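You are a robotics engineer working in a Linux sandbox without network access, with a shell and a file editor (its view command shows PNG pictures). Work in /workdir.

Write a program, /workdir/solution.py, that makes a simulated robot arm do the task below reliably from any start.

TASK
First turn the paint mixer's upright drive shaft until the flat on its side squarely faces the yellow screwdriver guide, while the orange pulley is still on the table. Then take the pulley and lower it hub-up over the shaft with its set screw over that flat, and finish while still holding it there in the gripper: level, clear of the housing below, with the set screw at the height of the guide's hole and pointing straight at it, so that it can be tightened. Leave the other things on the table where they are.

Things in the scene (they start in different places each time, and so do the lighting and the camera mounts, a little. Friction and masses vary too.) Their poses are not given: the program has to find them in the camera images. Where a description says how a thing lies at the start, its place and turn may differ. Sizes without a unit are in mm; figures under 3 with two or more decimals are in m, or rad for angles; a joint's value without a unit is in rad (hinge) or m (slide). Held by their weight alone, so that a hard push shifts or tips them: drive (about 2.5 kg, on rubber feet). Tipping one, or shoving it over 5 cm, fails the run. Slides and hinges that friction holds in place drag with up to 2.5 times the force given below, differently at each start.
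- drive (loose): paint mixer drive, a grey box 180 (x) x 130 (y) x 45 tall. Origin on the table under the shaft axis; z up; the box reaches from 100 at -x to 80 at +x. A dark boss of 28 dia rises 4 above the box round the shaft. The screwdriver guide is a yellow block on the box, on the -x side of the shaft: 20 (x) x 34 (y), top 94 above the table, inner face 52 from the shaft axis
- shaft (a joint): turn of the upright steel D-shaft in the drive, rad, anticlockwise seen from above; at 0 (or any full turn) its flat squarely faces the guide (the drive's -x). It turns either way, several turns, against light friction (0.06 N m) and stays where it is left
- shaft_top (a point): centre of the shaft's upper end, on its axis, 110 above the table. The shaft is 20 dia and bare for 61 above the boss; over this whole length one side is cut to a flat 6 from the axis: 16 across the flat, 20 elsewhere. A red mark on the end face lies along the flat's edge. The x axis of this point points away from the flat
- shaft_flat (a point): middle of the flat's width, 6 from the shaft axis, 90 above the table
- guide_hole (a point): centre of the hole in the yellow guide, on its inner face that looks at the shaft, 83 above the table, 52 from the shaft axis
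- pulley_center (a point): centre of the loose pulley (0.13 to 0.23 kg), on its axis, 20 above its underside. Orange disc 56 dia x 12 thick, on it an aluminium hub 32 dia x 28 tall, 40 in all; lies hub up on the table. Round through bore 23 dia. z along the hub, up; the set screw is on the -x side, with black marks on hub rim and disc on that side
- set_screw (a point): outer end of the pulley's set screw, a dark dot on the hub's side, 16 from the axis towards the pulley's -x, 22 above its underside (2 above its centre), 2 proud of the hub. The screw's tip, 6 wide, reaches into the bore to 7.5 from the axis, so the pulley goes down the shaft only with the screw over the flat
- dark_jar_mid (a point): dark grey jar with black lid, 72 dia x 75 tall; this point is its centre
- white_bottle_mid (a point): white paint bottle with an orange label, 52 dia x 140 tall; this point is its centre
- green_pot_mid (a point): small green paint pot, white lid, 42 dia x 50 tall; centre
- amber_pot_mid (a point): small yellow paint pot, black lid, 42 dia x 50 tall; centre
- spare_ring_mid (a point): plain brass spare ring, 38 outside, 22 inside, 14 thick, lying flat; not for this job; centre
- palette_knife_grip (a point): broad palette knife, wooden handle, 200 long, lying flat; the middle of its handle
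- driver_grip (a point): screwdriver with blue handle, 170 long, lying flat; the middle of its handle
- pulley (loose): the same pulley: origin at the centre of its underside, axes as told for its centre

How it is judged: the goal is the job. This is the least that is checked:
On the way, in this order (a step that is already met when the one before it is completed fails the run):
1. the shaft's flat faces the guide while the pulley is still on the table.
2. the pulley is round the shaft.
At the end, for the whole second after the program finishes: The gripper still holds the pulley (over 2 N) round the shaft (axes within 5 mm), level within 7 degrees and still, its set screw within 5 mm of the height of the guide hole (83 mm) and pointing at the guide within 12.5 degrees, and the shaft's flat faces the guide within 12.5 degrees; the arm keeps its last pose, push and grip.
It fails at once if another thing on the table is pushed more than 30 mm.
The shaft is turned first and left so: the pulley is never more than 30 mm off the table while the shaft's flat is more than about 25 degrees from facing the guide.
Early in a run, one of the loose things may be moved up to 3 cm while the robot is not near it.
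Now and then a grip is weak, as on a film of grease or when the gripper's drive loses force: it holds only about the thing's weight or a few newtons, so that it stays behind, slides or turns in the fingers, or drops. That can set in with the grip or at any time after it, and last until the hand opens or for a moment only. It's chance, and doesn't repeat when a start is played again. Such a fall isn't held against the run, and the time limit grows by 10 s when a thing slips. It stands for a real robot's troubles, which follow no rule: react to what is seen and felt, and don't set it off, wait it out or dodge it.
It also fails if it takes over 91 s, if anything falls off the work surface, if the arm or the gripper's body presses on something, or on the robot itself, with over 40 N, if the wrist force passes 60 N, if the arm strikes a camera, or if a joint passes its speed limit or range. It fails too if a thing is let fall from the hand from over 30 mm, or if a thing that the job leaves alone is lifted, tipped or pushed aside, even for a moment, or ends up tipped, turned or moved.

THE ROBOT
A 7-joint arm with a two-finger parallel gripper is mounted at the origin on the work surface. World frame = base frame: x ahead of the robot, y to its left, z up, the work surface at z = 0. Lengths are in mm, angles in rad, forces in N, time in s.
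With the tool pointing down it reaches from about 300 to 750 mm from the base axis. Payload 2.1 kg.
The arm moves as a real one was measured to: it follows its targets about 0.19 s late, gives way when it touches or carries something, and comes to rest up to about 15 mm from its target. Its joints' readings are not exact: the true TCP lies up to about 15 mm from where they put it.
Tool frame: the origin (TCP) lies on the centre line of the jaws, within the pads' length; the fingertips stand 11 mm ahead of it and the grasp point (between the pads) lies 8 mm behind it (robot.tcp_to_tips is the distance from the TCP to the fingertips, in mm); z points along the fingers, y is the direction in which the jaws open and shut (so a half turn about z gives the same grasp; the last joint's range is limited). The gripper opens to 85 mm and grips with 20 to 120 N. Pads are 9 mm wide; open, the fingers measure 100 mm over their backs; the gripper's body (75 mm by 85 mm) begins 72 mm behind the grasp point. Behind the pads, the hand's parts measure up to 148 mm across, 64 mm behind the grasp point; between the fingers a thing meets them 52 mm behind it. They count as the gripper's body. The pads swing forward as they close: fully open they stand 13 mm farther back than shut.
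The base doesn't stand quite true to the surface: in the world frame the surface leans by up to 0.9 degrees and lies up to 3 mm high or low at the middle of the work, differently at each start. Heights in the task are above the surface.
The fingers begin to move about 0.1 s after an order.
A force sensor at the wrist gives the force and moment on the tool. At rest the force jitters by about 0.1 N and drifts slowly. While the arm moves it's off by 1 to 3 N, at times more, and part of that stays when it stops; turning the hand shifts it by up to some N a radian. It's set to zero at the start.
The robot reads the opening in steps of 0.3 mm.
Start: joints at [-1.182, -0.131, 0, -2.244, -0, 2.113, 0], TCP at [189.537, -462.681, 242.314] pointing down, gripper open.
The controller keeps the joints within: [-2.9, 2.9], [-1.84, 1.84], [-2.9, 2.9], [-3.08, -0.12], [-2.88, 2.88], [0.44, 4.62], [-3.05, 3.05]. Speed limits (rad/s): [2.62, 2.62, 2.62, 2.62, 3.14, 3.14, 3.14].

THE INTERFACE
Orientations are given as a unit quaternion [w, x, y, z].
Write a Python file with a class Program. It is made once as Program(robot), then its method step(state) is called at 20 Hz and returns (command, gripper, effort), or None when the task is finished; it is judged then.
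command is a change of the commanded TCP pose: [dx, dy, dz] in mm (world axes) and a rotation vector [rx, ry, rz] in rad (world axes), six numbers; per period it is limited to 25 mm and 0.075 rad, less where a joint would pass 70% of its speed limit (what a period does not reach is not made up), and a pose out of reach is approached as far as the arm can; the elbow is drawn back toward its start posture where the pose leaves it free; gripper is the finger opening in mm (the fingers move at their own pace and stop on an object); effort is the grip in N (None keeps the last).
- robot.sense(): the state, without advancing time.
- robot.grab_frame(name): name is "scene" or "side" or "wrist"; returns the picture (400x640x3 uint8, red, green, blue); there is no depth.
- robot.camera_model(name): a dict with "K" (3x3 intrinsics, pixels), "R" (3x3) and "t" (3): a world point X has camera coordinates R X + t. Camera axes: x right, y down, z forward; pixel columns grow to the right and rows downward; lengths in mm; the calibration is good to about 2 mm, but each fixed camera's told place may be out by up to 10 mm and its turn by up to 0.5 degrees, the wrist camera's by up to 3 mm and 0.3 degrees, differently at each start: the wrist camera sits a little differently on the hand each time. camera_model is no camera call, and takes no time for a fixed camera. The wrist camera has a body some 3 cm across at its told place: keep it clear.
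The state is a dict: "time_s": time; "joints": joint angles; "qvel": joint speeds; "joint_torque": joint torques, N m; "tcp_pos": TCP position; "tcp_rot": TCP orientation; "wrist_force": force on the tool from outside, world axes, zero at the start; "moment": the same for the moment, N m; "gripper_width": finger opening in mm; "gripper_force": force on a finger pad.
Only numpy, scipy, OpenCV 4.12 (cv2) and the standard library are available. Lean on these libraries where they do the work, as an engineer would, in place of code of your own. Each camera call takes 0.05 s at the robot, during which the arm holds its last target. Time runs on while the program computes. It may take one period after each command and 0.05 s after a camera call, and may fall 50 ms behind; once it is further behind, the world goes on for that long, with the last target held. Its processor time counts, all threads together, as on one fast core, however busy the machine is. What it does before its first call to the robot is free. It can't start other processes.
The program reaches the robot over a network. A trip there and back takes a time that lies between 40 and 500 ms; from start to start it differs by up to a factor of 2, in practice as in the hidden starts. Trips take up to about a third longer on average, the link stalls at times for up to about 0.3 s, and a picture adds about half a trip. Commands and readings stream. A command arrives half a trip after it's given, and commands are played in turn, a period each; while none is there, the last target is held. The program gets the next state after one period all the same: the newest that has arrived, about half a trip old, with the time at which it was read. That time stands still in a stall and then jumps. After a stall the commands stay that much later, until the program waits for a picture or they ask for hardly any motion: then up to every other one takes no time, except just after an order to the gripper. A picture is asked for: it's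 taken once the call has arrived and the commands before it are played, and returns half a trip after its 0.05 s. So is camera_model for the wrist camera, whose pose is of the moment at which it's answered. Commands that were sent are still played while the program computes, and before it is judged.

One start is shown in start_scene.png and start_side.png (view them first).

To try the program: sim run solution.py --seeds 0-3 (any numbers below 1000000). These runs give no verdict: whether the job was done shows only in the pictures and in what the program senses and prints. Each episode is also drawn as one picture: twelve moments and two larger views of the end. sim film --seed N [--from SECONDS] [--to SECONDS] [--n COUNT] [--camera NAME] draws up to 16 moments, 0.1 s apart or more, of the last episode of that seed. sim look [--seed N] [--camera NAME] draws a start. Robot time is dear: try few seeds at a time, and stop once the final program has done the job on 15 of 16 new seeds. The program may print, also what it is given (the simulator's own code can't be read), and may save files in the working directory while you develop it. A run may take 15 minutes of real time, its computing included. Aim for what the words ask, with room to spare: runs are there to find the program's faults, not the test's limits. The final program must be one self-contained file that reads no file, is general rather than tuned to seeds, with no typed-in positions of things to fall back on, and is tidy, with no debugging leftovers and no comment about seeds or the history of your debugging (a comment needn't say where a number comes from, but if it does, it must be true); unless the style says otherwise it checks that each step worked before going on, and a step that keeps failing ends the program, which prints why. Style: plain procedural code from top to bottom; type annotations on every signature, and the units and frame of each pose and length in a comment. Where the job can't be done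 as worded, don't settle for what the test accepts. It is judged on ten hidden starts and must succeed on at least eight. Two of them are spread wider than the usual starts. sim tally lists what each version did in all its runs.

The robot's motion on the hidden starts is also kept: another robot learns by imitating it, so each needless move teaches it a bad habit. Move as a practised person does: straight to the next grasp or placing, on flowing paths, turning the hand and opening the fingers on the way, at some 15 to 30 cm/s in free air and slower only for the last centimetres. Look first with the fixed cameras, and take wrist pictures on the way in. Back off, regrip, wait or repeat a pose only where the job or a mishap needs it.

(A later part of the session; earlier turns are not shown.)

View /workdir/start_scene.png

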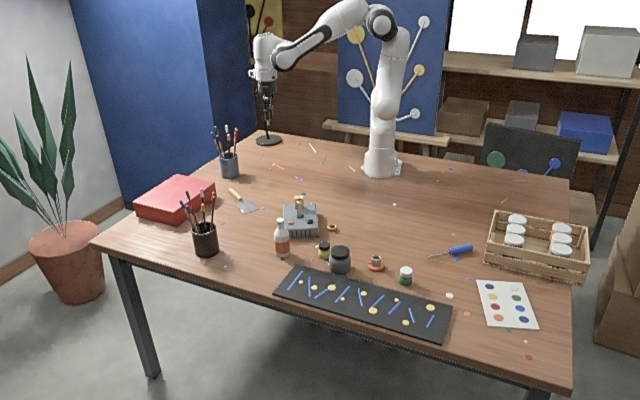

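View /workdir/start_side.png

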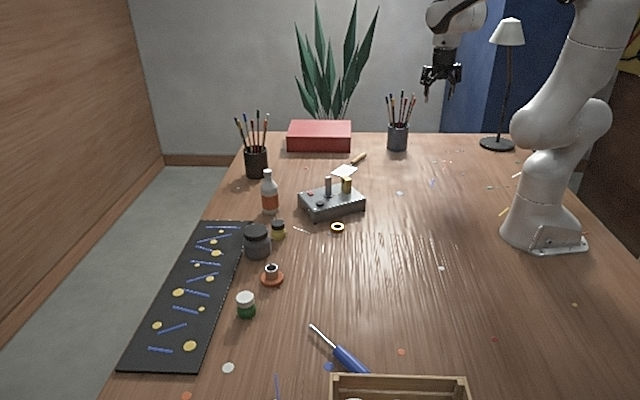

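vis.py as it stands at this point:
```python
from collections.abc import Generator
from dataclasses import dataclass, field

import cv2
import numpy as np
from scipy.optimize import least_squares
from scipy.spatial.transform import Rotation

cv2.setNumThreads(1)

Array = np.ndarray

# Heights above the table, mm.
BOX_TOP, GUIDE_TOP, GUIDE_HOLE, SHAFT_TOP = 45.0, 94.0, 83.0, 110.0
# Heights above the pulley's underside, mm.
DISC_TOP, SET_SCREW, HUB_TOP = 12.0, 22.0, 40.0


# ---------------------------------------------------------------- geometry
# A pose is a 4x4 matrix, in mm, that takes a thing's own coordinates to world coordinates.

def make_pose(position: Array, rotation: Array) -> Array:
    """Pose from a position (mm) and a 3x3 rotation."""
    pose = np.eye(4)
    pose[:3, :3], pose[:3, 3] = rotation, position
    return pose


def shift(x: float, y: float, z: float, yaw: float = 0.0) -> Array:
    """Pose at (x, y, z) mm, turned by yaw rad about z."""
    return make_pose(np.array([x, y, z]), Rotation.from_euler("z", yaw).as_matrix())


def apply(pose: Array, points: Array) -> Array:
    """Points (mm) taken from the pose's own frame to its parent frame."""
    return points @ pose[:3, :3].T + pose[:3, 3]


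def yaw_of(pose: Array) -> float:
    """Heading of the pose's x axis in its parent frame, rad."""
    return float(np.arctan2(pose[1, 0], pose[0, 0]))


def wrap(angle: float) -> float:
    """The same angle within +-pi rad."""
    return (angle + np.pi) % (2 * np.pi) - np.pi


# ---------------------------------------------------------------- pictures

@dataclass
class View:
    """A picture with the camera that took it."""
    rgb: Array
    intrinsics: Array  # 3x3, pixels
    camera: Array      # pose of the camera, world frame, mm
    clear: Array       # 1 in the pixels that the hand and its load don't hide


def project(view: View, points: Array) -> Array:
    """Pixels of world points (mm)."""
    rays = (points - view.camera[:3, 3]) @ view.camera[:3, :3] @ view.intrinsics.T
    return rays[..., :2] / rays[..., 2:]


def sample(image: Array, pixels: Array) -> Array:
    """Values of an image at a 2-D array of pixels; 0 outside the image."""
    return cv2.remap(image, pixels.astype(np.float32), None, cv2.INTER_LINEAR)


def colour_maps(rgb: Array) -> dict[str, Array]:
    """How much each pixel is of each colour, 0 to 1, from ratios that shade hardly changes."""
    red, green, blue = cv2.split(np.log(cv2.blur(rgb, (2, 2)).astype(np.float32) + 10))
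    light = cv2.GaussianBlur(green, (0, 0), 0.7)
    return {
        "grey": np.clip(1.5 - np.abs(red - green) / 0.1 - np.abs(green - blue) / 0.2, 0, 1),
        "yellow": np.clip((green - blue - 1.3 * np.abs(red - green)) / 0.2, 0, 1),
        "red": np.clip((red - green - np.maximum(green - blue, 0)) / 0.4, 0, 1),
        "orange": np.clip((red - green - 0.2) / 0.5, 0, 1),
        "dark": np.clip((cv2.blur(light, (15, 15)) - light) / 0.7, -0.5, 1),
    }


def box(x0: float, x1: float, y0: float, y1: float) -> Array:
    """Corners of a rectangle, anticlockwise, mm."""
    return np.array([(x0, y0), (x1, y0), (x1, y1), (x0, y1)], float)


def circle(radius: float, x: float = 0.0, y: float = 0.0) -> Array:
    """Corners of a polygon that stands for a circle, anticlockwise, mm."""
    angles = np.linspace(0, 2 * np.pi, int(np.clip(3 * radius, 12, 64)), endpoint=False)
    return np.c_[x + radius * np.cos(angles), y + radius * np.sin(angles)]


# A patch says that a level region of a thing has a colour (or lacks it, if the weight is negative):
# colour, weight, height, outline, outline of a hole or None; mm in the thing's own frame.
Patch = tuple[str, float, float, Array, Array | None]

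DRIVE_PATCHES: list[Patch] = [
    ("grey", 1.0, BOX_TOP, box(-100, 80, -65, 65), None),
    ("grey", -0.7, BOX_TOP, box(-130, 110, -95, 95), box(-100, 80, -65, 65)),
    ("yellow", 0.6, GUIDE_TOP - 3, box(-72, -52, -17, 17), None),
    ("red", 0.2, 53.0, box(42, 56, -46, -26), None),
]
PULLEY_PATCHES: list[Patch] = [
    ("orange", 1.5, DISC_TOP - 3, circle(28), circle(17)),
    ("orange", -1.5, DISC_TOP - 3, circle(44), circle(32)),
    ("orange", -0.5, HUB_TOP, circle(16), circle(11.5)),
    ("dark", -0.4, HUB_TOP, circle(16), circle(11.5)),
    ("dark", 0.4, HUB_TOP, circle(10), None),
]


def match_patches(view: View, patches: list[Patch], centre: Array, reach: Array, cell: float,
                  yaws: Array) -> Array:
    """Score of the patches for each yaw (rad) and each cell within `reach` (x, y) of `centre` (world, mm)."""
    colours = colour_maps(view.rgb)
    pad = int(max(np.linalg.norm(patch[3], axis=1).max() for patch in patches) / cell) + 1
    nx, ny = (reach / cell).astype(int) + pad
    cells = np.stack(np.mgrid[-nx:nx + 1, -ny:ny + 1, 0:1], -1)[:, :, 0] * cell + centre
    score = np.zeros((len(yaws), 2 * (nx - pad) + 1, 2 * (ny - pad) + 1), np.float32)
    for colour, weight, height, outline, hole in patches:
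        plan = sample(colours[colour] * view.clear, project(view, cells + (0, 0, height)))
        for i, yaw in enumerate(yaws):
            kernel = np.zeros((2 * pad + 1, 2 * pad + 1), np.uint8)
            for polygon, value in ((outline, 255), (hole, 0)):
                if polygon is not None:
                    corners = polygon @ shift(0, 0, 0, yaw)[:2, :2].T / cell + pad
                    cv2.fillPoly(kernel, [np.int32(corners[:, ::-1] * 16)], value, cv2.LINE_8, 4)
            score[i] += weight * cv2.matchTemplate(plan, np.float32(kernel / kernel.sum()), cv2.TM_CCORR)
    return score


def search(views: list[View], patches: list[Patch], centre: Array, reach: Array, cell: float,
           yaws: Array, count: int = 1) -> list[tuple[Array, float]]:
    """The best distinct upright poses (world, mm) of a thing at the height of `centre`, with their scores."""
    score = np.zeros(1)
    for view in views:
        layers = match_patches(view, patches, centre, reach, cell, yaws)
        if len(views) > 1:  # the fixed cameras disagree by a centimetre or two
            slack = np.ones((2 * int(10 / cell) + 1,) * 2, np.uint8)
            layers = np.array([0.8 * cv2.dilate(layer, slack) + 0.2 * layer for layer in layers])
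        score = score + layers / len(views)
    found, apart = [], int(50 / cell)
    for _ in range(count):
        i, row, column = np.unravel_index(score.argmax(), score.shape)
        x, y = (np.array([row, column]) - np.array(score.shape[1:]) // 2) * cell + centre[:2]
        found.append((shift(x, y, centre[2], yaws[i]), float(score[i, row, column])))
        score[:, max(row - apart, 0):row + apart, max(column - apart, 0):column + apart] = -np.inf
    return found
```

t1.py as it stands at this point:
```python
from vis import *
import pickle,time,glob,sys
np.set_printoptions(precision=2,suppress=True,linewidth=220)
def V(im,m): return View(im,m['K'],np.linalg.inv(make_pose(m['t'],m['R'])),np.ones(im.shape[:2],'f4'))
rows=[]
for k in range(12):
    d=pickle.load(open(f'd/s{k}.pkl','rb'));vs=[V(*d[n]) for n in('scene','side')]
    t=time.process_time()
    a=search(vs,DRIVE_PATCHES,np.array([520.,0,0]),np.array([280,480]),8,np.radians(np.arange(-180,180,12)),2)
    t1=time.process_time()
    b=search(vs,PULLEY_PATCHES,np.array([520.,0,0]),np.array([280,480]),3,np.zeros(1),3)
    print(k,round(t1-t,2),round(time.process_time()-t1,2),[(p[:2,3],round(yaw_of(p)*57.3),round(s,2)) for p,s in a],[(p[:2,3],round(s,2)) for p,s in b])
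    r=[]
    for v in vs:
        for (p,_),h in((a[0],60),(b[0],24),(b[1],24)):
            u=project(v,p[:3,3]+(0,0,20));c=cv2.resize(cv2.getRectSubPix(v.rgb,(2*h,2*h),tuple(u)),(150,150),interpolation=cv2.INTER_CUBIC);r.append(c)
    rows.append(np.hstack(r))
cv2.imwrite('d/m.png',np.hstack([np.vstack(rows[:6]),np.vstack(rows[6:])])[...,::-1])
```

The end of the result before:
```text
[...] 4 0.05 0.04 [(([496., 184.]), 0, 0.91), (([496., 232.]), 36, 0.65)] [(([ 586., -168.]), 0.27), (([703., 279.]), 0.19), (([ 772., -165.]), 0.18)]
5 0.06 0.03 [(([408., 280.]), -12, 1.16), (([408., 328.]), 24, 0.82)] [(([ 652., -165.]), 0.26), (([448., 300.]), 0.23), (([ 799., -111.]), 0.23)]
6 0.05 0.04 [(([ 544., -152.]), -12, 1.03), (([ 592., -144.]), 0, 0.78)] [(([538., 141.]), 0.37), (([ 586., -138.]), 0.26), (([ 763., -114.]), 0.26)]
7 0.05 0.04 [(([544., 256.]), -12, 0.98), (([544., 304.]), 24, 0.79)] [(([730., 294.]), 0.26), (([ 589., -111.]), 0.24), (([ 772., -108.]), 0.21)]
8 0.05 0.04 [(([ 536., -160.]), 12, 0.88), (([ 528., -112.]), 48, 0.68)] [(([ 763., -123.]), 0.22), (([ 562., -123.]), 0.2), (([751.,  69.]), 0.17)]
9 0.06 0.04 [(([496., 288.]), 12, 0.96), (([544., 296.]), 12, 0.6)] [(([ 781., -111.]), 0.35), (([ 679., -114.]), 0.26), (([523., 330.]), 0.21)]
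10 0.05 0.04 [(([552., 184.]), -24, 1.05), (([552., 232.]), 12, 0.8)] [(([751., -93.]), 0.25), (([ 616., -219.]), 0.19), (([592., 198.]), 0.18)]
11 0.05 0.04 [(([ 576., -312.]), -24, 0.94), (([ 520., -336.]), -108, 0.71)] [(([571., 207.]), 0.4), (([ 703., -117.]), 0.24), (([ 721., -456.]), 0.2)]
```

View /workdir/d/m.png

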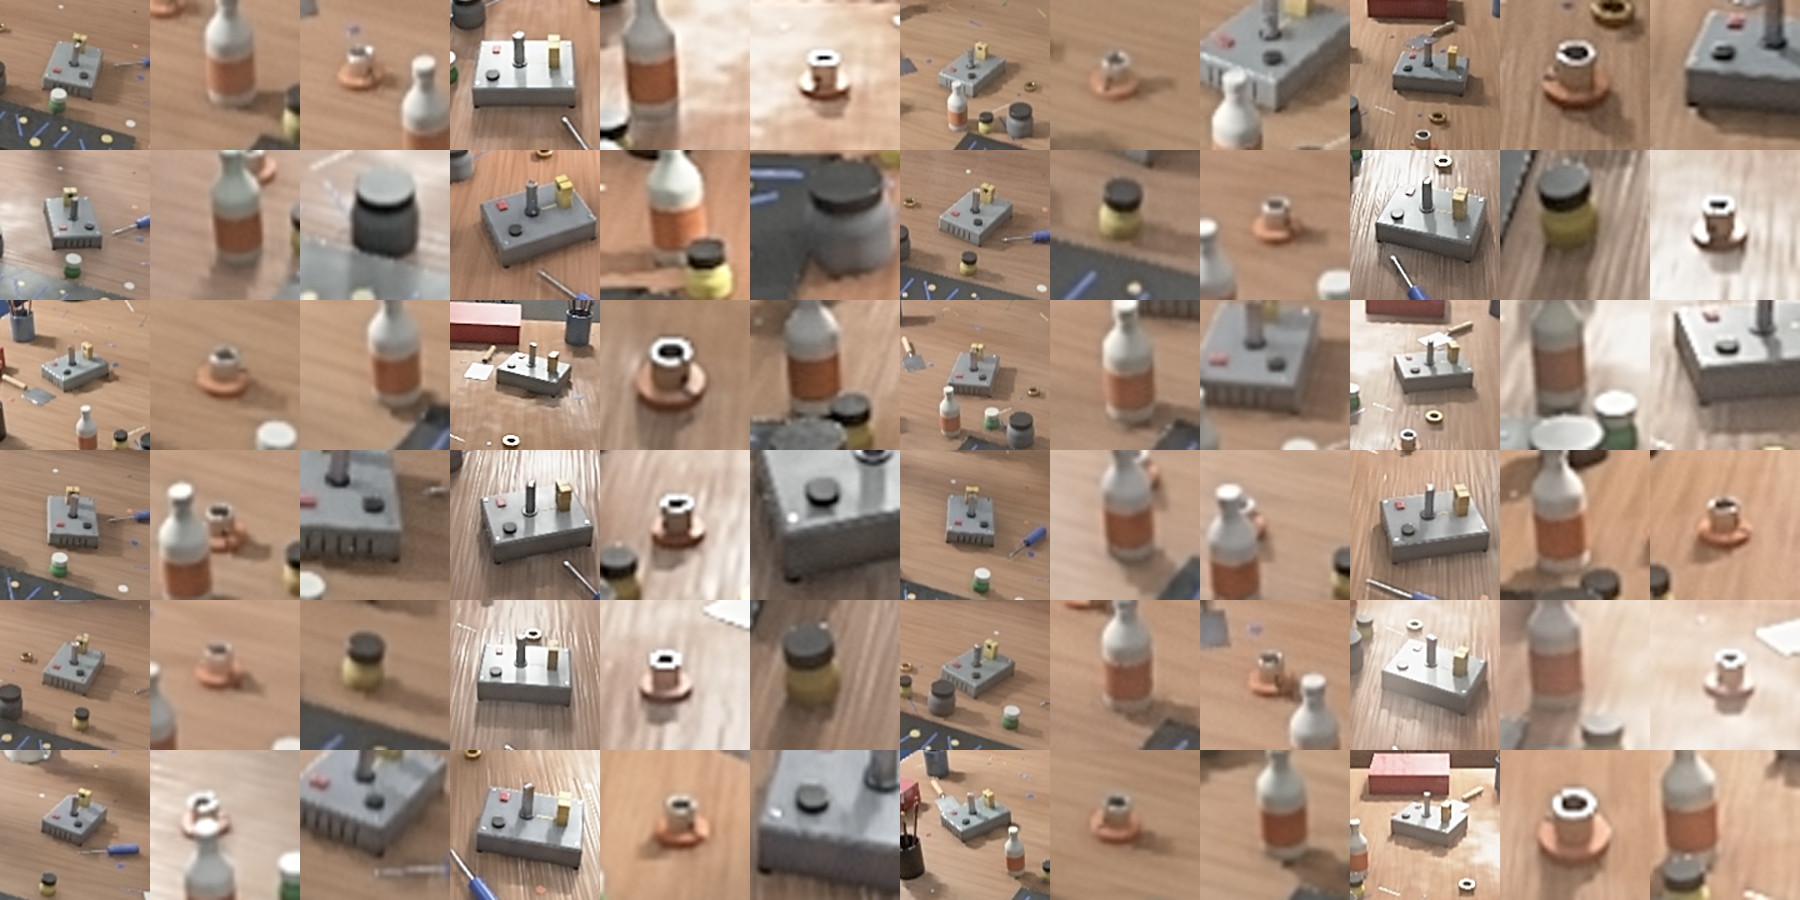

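```bash
cd /workdir; python3 - <<'E'
s=open('vis.py').read()
s=s[:s.index('def colour_maps')]+'''def colour_maps(rgb: Array) -> Array:
    """Per pixel: how orange, light, grey, yellow and red it is, from ratios that shade hardly changes."""
    red, green, blue = cv2.split(np.log(rgb.astype(np.float32) + 10))
    return cv2.merge([
        np.clip((red - green) / 0.25, 0, 2.6),
        green,
        np.clip(1.5 - np.abs(red - green) / 0.1 - np.abs(green - blue) / 0.2, 0, 1),
        np.clip((green - blue - 1.3 * np.abs(red - green)) / 0.2, 0, 1) * 1.5,
        np.clip((red - green - np.maximum(green - blue, 0)) / 0.4, 0, 1) * 1.5])


'''+s[s.index('def box('):s.index('# A patch says')]+'''@dataclass
class Sketch:
    """Rough look of a thing against the table, as upright prisms that are painted in order."""
    channels: list[int]  # which of the colour maps it is painted in
    prisms: list[tuple[Array, float, float, tuple[float, ...]]]  # outline, bottom, top (own frame, mm), colour
    level: float         # height at which pictures are flattened for it, mm
    radius: float        # how much of the table round it is compared, mm


DRIVE_SKETCH = Sketch([2, 3, 4], [
    (box(-100, 80, -65, 65), 4, BOX_TOP, (1, 0, 0)),
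    (box(42, 56, -46, -26), 53, 53, (0, 0, 1.5)),
    (box(-72, -52, -17, 17), BOX_TOP, GUIDE_TOP, (0, 1.5, 0))], BOX_TOP, 150)
PULLEY_SKETCH = Sketch([0, 1], [
    (circle(28), 0, DISC_TOP, (1, -0.3)),
    (circle(28), DISC_TOP, DISC_TOP, (0.8, 0)),
    (circle(16), DISC_TOP, HUB_TOP, (0.2, -0.2)),
    (circle(16), HUB_TOP, HUB_TOP, (-1, 0.5)),
    (circle(11.5), HUB_TOP, HUB_TOP, (-0.3, -0.8))], 20, 54)


def match_sketch(view: View, colours: Array, sketch: Sketch, centre: Array, reach: int, cell: float,
                 yaws: Array) -> Array:
    """Correlation with the sketch for each yaw (rad) and each place within `reach` cells of `centre` (world, mm)."""
    pad = int(sketch.radius / cell)
    span = slice(-reach - pad, reach + pad + 1)
    cells = np.stack(np.mgrid[span, span, 0:1], -1)[:, :, 0] * cell + centre + (0, 0, sketch.level)
    pixels = project(view, cells)
    plan, seen = sample(colours, pixels), sample(view.clear, pixels) > 0.99
    if not seen.any():
        return np.zeros((len(yaws), 2 * reach + 1, 2 * reach + 1))
    plan[~seen] = np.median(plan[seen][::7], axis=0)
    eye = view.camera[:3, 3] - centre
    scores = []
    for yaw in yaws:
        drawing = np.zeros((4 * pad + 2, 4 * pad + 2, len(sketch.channels)), np.float32)
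        for outline, bottom, top, colour in sketch.prisms:
            turned = outline @ shift(0, 0, 0, yaw)[:2, :2].T
            corners = np.vstack([eye[:2] + (turned - eye[:2]) * (eye[2] - sketch.level) / (eye[2] - z)
                                 for z in (bottom, top)])
            hull = cv2.convexHull(np.int32((corners[:, ::-1] * 2 / cell + 2 * pad + 0.5) * 16))
            cv2.fillConvexPoly(drawing, hull, colour, cv2.LINE_8, 4)
        drawing = cv2.GaussianBlur(cv2.resize(drawing, None, fx=0.5, fy=0.5, interpolation=cv2.INTER_AREA), (3, 3), 0)
        scores.append(cv2.matchTemplate(plan, drawing, cv2.TM_CCOEFF_NORMED))
    return np.array(scores)


def search(views: list[View], sketch: Sketch, centre: Array, tiles: tuple[int, int], reach: int, cell: float,
           yaws: Array, count: int = 1) -> list[tuple[Array, float]]:
    """The best distinct upright poses (world, mm) of a thing at the height of `centre`, with their scores."""
    tile = (2 * reach + 1) * cell
    xs, ys = ((np.arange(n) - (n - 1) / 2) * tile for n in tiles)
    score = np.zeros(1)
    for view in views:
        colours = np.ascontiguousarray(colour_maps(view.rgb)[..., sketch.channels])
        layers = np.block([[match_sketch(view, colours, sketch, centre + (x, y, 0), reach, cell, yaws)
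                            for y in ys] for x in xs])
        if len(views) > 1:  # the fixed cameras disagree by a centimetre or two
            slack = np.ones((2 * int(12 / cell) + 1,) * 2, np.uint8)
            layers = np.array([0.9 * cv2.dilate(layer, slack) + 0.1 * layer for layer in layers])
        score = score + layers / len(views)
    found, apart = [], int(50 / cell)
    for _ in range(count):
        i, row, column = np.unravel_index(score.argmax(), score.shape)
        x, y = (np.array([row, column]) - (np.array(score.shape[1:]) - 1) / 2) * cell + centre[:2]
        found.append((shift(x, y, centre[2], yaws[i]), float(score[i, row, column])))
        score[:, max(row - apart, 0):row + apart, max(column - apart, 0):column + apart] = -np.inf
    return found
'''
open('vis.py','w').write(s)
s=open('t1.py').read()
s=s.replace("DRIVE_PATCHES,np.array([520.,0,0]),np.array([280,480]),8,","DRIVE_SKETCH,np.array([530.,0,0]),(1,2),30,8,").replace("PULLEY_PATCHES,np.array([520.,0,0]),np.array([280,480]),3,","PULLEY_SKETCH,np.array([530.,0,0]),(5,8),19,3,")
open('t1.py','w').write(s)
E
python3 t1.py | sed 's/array//g'
```

View /workdir/d/m.png

```text
0 0.23 0.14 [(([602., 276.]), 0, 0.76), (([546., 268.]), 0, 0.59)] [(([ 584. , -253.5]), 0.65), (([ 692. , -130.5]), 0.47), (([ 338. , -145.5]), 0.44)]
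1 0.23 0.12 [(([578., 268.]), 24, 0.79), (([562., 316.]), 60, 0.59)] [(([ 764. , -139.5]), 0.67), (([ 626. , -154.5]), 0.53), (([545. , -64.5]), 0.42)]
2 0.22 0.13 [(([ 466., -300.]), -24, 0.69), (([ 410., -308.]), 132, 0.5)] [(([602. , 199.5]), 0.72), (([ 770. , -109.5]), 0.5), (([ 254. , -226.5]), 0.45)]
3 0.22 0.13 [(([554., 268.]), 12, 0.66), (([538., 316.]), 48, 0.46)] [(([ 692. , -148.5]), 0.6), (([ 794. , -166.5]), 0.54), (([ 818. , -217.5]), 0.42)]
4 0.22 0.13 [(([490., 172.]), 0, 0.67), (([482., 116.]), -48, 0.51)] [(([ 581. , -175.5]), 0.64), (([ 716. , -193.5]), 0.43), (([ 764. , -181.5]), 0.42)]
5 0.23 0.13 [(([394., 268.]), -12, 0.77), (([394., 316.]), 24, 0.56)] [(([ 806. , -118.5]), 0.57), (([ 647. , -184.5]), 0.55), (([ 395. , -229.5]), 0.36)]
6 0.24 0.14 [(([ 538., -172.]), -12, 0.78), (([ 546., -124.]), 12, 0.61)] [(([539. , 136.5]), 0.75), (([ 758. , -121.5]), 0.57), (([383. , 394.5]), 0.45)]
7 0.23 0.13 [(([530., 244.]), -12, 0.71), (([530., 292.]), 24, 0.49)] [(([ 581. , -115.5]), 0.61), (([ 578. , -358.5]), 0.41), (([ 626. , -379.5]), 0.37)]
8 0.22 0.12 [(([ 530., -172.]), 12, 0.54), (([ 514., -228.]), -48, 0.45)] [(([575. , 139.5]), 0.65), (([ 773. , -136.5]), 0.54), (([ 251. , -406.5]), 0.5)]
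9 0.23 0.12 [(([490., 268.]), 12, 0.78), (([482., 316.]), 48, 0.55)] [(([ 779. , -118.5]), 0.66), (([ 671. , -118.5]), 0.49), (([ 728. , -130.5]), 0.37)]
10 0.22 0.13 [(([546., 180.]), -12, 0.75), (([546., 228.]), 24, 0.51)] [(([ 614. , -223.5]), 0.63), (([ 758. , -109.5]), 0.57), (([ 332. , -139.5]), 0.41)]
11 0.23 0.13 [(([ 546., -348.]), -48, 0.61), (([ 570., -300.]), 0, 0.49)] [(([572. , 205.5]), 0.75), (([ 278. , -202.5]), 0.49), (([ 662. , -121.5]), 0.47)]
```

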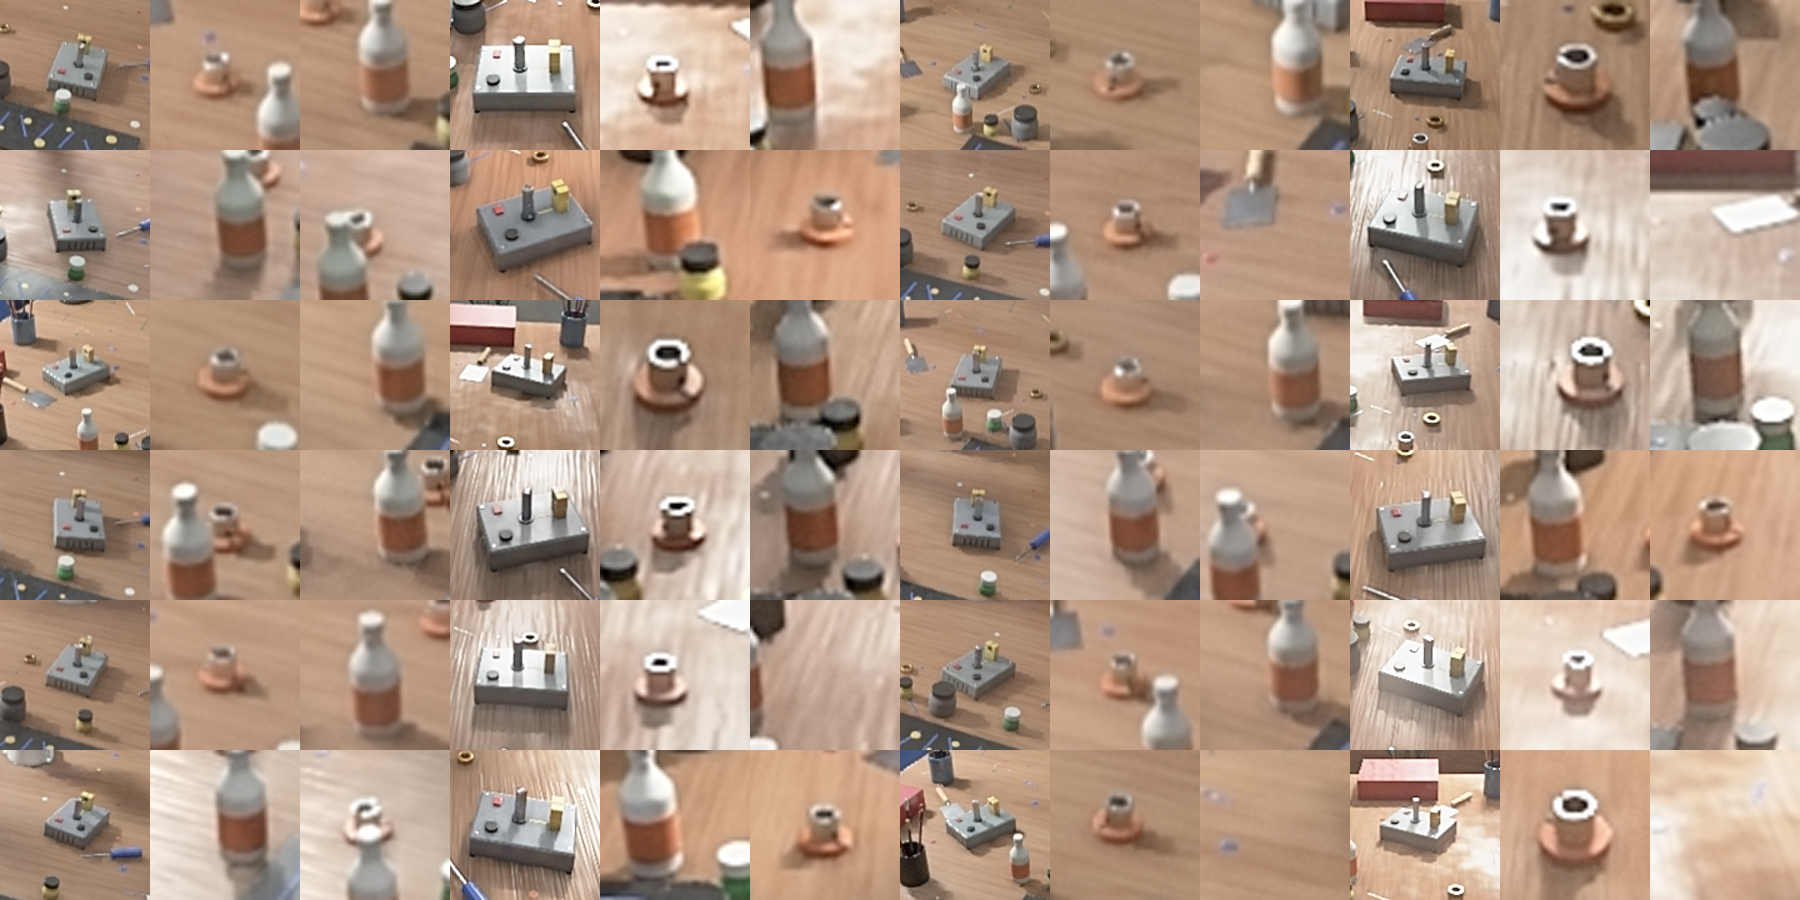

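```bash
cd /workdir; python3 - <<'E'
s=open('vis.py').read()
s=s.replace('''(-0.3, -0.8))], 20, 54)
''','''(-0.3, -0.8))], 20, 54)
BOTTLE_SKETCH = Sketch([0, 2], [
    (circle(26), 0, 15, (-0.7, 0.7)),
    (circle(26), 15, 65, (1.5, 0)),
    (circle(26), 65, 95, (-1, 1)),
    (circle(13), 95, 140, (-1, 1))], 55, 150)
''')
s+='''

# An edge model is an array with a row for each short piece of a thing's edges, in its own frame (mm):
# point (3), direction with the inside on its left (3), normal of a face that must be turned to the camera (3),
# radius of the rounding (1), and how L, a, b and |L| are expected to change going outwards (4).
TO_TABLE, OFF_YELLOW, OFF_DARK = (0, 3, 1.5, 0), (0, 0, -2, 0.3), (1, 0, 0, 0)
OFF_RED, OFF_ORANGE, ANY_STEP = (0, -2, 0, 0.2), (0, -1.5, -1.5, 0.6), (0, 0, 0, 1)


def edges(outline: Array, height: float, change: tuple[float, ...], side: int = 0, rounding: float = 0.0,
          spacing: float = 2.5) -> Array:
    """Edge model of a level outline (mm): all of it, or only its near (side 1) or far (side -1) part."""
    rows = []
    for start, end in zip(outline, np.roll(outline, -1, axis=0)):
        length = np.linalg.norm(end - start)
        dx, dy = (end - start) / length
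        count = max(int(length / spacing), 1)
        for share in (np.arange(count) + 1) / (count + 1):
            rows.append([*(start + share * (end - start)), height, dx, dy, 0, side * dy, -side * dx, 0,
                         rounding, *change])
    return np.array(rows)


def finger_edges() -> Array:
    """Edge model of the fully open fingers' outline in the wrist picture, tool frame, mm."""
    lines = np.array([[(4.5, 42.6, -45), (4.5, 42.6, -2)], [(4.5, 42.6, -2), (-4.5, 42.6, -2)],
                      [(-4.2, 43.6, -2.6), (-4.2, 49.4, -2.6)], [(-7, 50.5, -26.6), (-7, 54, -26.6)],
                      [(-7, 54, -26.6), (-7, 55.9, -30.6)], [(-7, 55.9, -30.6), (-7, 55.6, -52)]])
    rows = []
    for start, end in [*lines, *(lines[:, ::-1] * (1, -1, 1))]:
        length = np.linalg.norm(end - start)
        for share in np.linspace(0.2, 0.8, int(np.clip(length, 5, 10))):
            rows.append([*(start + share * (end - start)), *((end - start) / length), 0, 0, 0, 0, 1, 1, 1, 0])
    return np.array(rows)


FINGER_EDGES = finger_edges()
DRIVE_EDGES = np.vstack([
    edges(box(-96, 76, -61, 61), BOX_TOP - 4, TO_TABLE, -1, 4, 6),
    edges(box(-96, 76, -61, 61), 8, TO_TABLE, 1, 4, 12),
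    edges(box(-72, -52, -17, 17), GUIDE_TOP, OFF_YELLOW, -1, 0, 2),
    edges(box(-72, -52, -17, 17), GUIDE_TOP, (-1, 0, 0, 0), 1, 0, 2),
    edges(box(-72, -52, -1.5, 1.5), GUIDE_TOP, (0.5, 0, 1, 0)),
    edges(box(-36, -18, -1.5, 1.5), BOX_TOP, OFF_YELLOW),
    edges(circle(14), BOX_TOP, OFF_DARK, 1),
    edges(circle(12, 48, 36), BOX_TOP, OFF_DARK, 1),
    edges(box(42, 56, -46, -26), 53, OFF_RED)])
PULLEY_EDGES = np.vstack([
    edges(circle(28), DISC_TOP, OFF_ORANGE, -1),
    edges(circle(28), DISC_TOP, (-1, 0, 0, 0), 1),
    edges(circle(16), HUB_TOP, (0, 1, 1, 1)),
    edges(circle(11.5), HUB_TOP, ANY_STEP)])


def find_edges(view: View, lab: Array, model: Array, pose: Array, span: float) -> tuple[Array, Array, Array, int]:
    """Look up to `span` pixels across each visible edge of a thing at `pose` (world, mm).

    Returns the model points (own frame, mm), where they were found and their normals (pixels),
    and how many were looked for.
    """
    rays = apply(np.linalg.inv(pose), view.camera[:3, 3]) - model[:, :3]
    outwards = np.cross(model[:, 3:6], rays)
    outwards /= np.linalg.norm(outwards, axis=1, keepdims=True)
    points = model[:, :3] + model[:, 9:10] * outwards
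    pixels = project(view, apply(pose, points))
    along = project(view, apply(pose, points + 0.1 * model[:, 3:6])) - pixels
    along /= np.linalg.norm(along, axis=1, keepdims=True)
    normals = along[:, ::-1] * (-1, 1)
    shown = (np.sum(rays * model[:, 6:9], axis=1) >= 0) & (sample(view.clear, pixels[None])[0] > 0.99)
    offsets = np.arange(-span - 1, span + 1.01, 0.5)
    lines = pixels[:, None] + offsets[:, None] * normals[:, None]
    slope = np.gradient(np.mean([sample(lab, lines + k * along[:, None]) for k in (-1, 0, 1)], axis=0), 0.5, axis=1)
    response = np.einsum("nsc,nc->ns", slope, model[:, 10:13]) + model[:, 13:14] * np.abs(slope[..., 0])
    best = 1 + np.argmax((response * np.exp(-0.5 * (offsets / span) ** 2))[:, 1:-1], axis=1)
    rows = np.arange(len(model))
    best = np.clip(best + np.argmax([response[rows, best + k] for k in (-1, 0, 1)], axis=0) - 1, 1, len(offsets) - 2)
    before, peak, after = (response[rows, best + k] for k in (-1, 0, 1))
    good = shown & (peak > 1.5) & (peak >= np.maximum(before, after))
    offset = offsets[best] + 0.25 * (before - after) / np.minimum(before - 2 * peak + after, -1e-6)
    return points[good], (pixels + offset[:, None] * normals)[good], normals[good], int(shown.sum())


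def fit_edges(view: View, model: Array, guess: Array, doubt: tuple[float, ...],
              spans: tuple[float, ...] = (6, 3, 2)) -> tuple[Array, float]:
    """Pose (world, mm) at which the model's edges lie on the picture's, and the share of them that do.

    `doubt` is how far the guess may be off: along (mm) and about (rad) its own x, y and z.
    """
    lab = cv2.GaussianBlur(cv2.cvtColor(view.rgb.astype(np.float32) / 255, cv2.COLOR_RGB2Lab), (0, 0), 0.7)

    def moved(step: Array) -> Array:
        return guess @ make_pose(step[:3] * doubt[:3], Rotation.from_rotvec(step[3:] * doubt[3:]).as_matrix())

    def misfit(step: Array) -> Array:
        return np.r_[np.sum((project(view, apply(moved(step), points)) - pixels) * normals, axis=1), step]

    solution, share = np.zeros(6), 0.0
    for span in spans:
        points, pixels, normals, shown = find_edges(view, lab, model, moved(solution), span)
        if len(points) < 20:
            return guess, 0.0
        fit = least_squares(misfit, solution, loss="cauchy", f_scale=span / 4, max_nfev=12, ftol=1e-4)
        solution, share = fit.x, np.sum(np.abs(fit.fun[:-6]) < 1.0) / shown
    return moved(solution), float(share)


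def hand_mask(intrinsics: Array, mount: Array, opening: float, loaded: bool = False) -> Array:
    """1 in the wrist picture's pixels that the fingers, `opening` mm apart, and a held pulley leave clear."""
    view = View(np.zeros(0), intrinsics, mount, np.ones((400, 640), np.float32))
    tip = 11 - 13 * (opening / 85) ** 2.5  # tool frame, mm
    finger = np.array([(-6, -1, 0), (6, -1, 0), (-6, 9, 0), (-9, 17, -22), (6, -1, -48), (-21, 30, -45),
                       (10, 10, -90), (-21, 60, -70), (10, 70, -90)]) + (0, opening / 2, tip)
    knuckle = np.array([(-21, opening / 2 - 3, tip - 58), (-21, 8, -90), (20, 8, -90), (20, 40, -90), (-21, 40, -70)])
    solids = [part * (1, side, 1) for part in (finger, knuckle) for side in (1, -1)]
    if loaded:
        solids.append(np.vstack([np.insert(circle(r), 2, z, axis=1) for r, z in ((31, 30), (31, 14), (19, -15))]))
    for solid in solids:
        cv2.fillConvexPoly(view.clear, cv2.convexHull(np.int32(project(view, solid))), 0)
    return view.clear
'''
open('vis.py','w').write(s)
s=open('t1.py').read()
s=s.replace("    print(k,","    c=search(vs,BOTTLE_SKETCH,np.array([580.,0,0]),(3,4),19,6,np.zeros(1),2);print([(p[:2,3],round(s,2)) for p,s in c])\n    print(k,")
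open('t1.py','w').write(s)
E
python3 t1.py | sed 's/array//g' | grep '^\['
cat > dv.py <<'E'
import numpy as np,cv2
np.set_printoptions(precision=2,suppress=True,linewidth=220)
from scipy.spatial.transform import Rotation
def draw(S,v,model,pose,c,h,size=600):
    lab = cv2.GaussianBlur(cv2.cvtColor(v.rgb.astype(np.float32) / 255, cv2.COLOR_RGB2Lab), (0, 0), 0.7)
    P,U,N,n=S.find_edges(v,lab,model,pose,2);k=size/(2*h);c=np.round(c)
    im=(v.rgb*(.75+.25*v.clear[...,None])).astype('u1')
    Z=cv2.warpAffine(im,np.array([[k,0,size/2-k*c[0]],[0,k,size/2-k*c[1]]]),(size,size),flags=cv2.INTER_CUBIC)
    for p,u in zip(S.project(v,S.apply(pose,P)),U):
        cv2.circle(Z,tuple(np.int32(((u-c)*k+size/2)*16)),24,(255,0,255),-1,cv2.LINE_AA,4);cv2.circle(Z,tuple(np.int32(((p-c)*k+size/2)*16)),20,(0,255,0),-1,cv2.LINE_AA,4)
    return Z
def show(p): return np.r_[p[:3,3],Rotation.from_matrix(p[:3,:3]).as_euler('xyz',degrees=True)]
def tile(I,n,fn='d/m.png'):
    I=list(I);I+=[I[0]*0]*(-len(I)%n);cv2.imwrite(fn,np.vstack([np.hstack(I[i:i+n]) for i in range(0,len(I),n)])[...,::-1])
E
cat > t2.py <<'E'
from vis import *
import vis as S,pickle,time
from dv import *
def tcp(s): return make_pose(s['tcp_pos'],Rotation.from_quat(s['tcp_rot'],scalar_first=True).as_matrix())
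def cal(im,m,s):
    M=np.linalg.inv(tcp(s))@np.linalg.inv(make_pose(m['t'],m['R']))
    v=View(im,m['K'],M,np.ones((400,640),'f4'))
    p,q=fit_edges(v,FINGER_EDGES,np.eye(4),(2,2,2,.003,.003,.003),(12,6,3,2))
    return v,p,q,np.linalg.inv(p)@M
if __name__=='__main__':
    I=[]
    for k in range(12):
        d=pickle.load(open(f'd/s{k}.pkl','rb'));v,p,q,M=cal(*d['wrist'],d['st']);print(show(p),q)
        if k<3:I.append(draw(S,v,FINGER_EDGES,p,np.array([365,310]),180))
    l,P=pickle.load(open('d/p1.pkl','rb'));M=cal(*P[0])[3]
    for i in range(1,11):
        im,m,s=P[i];v=View(im,m['K'],tcp(s)@M,hand_mask(m['K'],M,s['gripper_width']));t=time.process_time()
        if i<7:
            (g,sc),=search([v],DRIVE_SKETCH,np.array([602.,276,0]),(1,1),16,3,np.radians(np.arange(-24,25,4)))
            p,q=fit_edges(v,DRIVE_EDGES,g,(5,5,15,.02,.02,.1),(8,5,3,2));I.append(draw(S,v,DRIVE_EDGES,p,project(v,p[:3,3]+(0,0,45)),150))
        else:
            (g,sc),=search([v],PULLEY_SKETCH,np.array([584.,-253,5]),(1,1),45,1.5,np.zeros(1))
            p,q=fit_edges(v,PULLEY_EDGES,g,(5,5,15,.01,.01,1e-6),(5,3,2));I.append(draw(S,v,PULLEY_EDGES,p,project(v,p[:3,3]+(0,0,20)),65))
        print(show(g),round(sc,2),show(p),round(q,2),time.process_time()-t)
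    tile(I[:9]+I[-3:],3)
E
python3 t2.py
```

View /workdir/d/m.png

```text
[(([ 712., -105.]), 0.57), (([ 658., -111.]), 0.3)]
[(([ 766., -111.]), 0.67), (([ 316., -465.]), 0.27)]
[(([772., -81.]), 0.58), (([ 496., -195.]), 0.31)]
[(([ 796., -135.]), 0.61), (([616., 339.]), 0.27)]
[(([ 784., -153.]), 0.6), (([568., 237.]), 0.36)]
[(([814., -87.]), 0.4), (([466., 339.]), 0.34)]
[(([760., -93.]), 0.54), (([592., -69.]), 0.27)]
[(([784., -93.]), 0.47), (([628., 279.]), 0.32)]
[(([ 778., -111.]), 0.36), (([ 664., -105.]), 0.29)]
[(([784., -93.]), 0.52), (([ 256., -189.]), 0.27)]
[(([766., -87.]), 0.49), (([622., 225.]), 0.3)]
[(([718., -99.]), 0.62), (([ 616., -237.]), 0.34)]
[ 0.23 -1.25 -3.97  0.02 -0.15 -0.13] 0.8295454545454546
[-1.22  1.59 -3.87 -0.05 -1.65 -0.04] 0.8863636363636364
[ 0.9  -0.74 -2.4   0.26 -0.23 -0.  ] 0.8863636363636364
[-1.56 -0.34 -3.79 -0.01 -0.35 -0.09] 0.8863636363636364
[-1.86 -0.34 -0.24  0.01 -0.01 -0.24] 0.8977272727272727
[-3.76 -1.1  -1.88  0.14 -0.73  0.06] 0.9204545454545454
[-1.74 -0.91 -5.42 -0.03 -0.96 -0.28] 0.9090909090909091
[-1.48  0.52 -3.59  0.15 -0.63 -0.21] 0.8636363636363636
[-0.57  0.7  -3.29  0.45 -0.37 -0.07] 0.9318181818181818
[-1.46 -1.61 -3.6   0.15 -0.14 -0.03] 0.8863636363636364
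[ 0.08  1.64 -1.45  0.02 -0.75 -0.23] 0.9545454545454546
[ 1.06 -1.33 -2.07  0.26 -0.02  0.15] 0.8409090909090909
[635. 285.   0.   0.   0.   4.] 0.84 [635.44 282.46   8.14  -1.04  -1.36   3.99] 0.8 0.08092901200000013
[635. 288.   0.   0.   0.   4.] 0.91 [633.62 285.2    7.85  -0.91  -1.61   4.14] 0.76 0.0831997040000001
[635. 285.   0.   0.   0.   0.] 0.76 [632.68 286.88   7.78  -0.7   -1.58   4.16] 0.85 0.07919662099999991
[632. 291.   0.   0.   0.   4.] 0.75 [632.79 287.15   8.11  -0.86  -2.01   4.  ] 0.82 0.07991697100000006
[632. 285.   0.   0.   0.   4.] 0.81 [630.3  286.84   7.35  -0.07  -1.09   4.1 ] 0.92 0.07798336000000017
[635. 288.   0.   0.   0.   4.] 0.81 [633.72 285.41   8.46  -0.75  -1.55   4.19] 0.85 0.07297714500000008
[ 602. -277.    5.    0.    0.    0.] 0.61 [ 603.48 -276.59   -1.67   -0.91   -0.34    0.  ] 0.89 0.035152956999999985
[ 602. -274.    5.    0.    0.    0.] 0.55 [ 602.92 -273.13    0.02   -0.91    0.26   -0.  ] 0.8 0.03656471900000002
[ 600.5 -272.5    5.     0.     0.     0. ] 0.56 [ 600.61 -276.06   -2.67    0.08   -1.11   -0.  ] 0.65 0.03758415900000012
[ 602. -274.    5.    0.    0.    0.] 0.5 [ 600.15 -274.5     1.46    0.02   -0.56   -0.  ] 0.61 0.04157182199999987
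```

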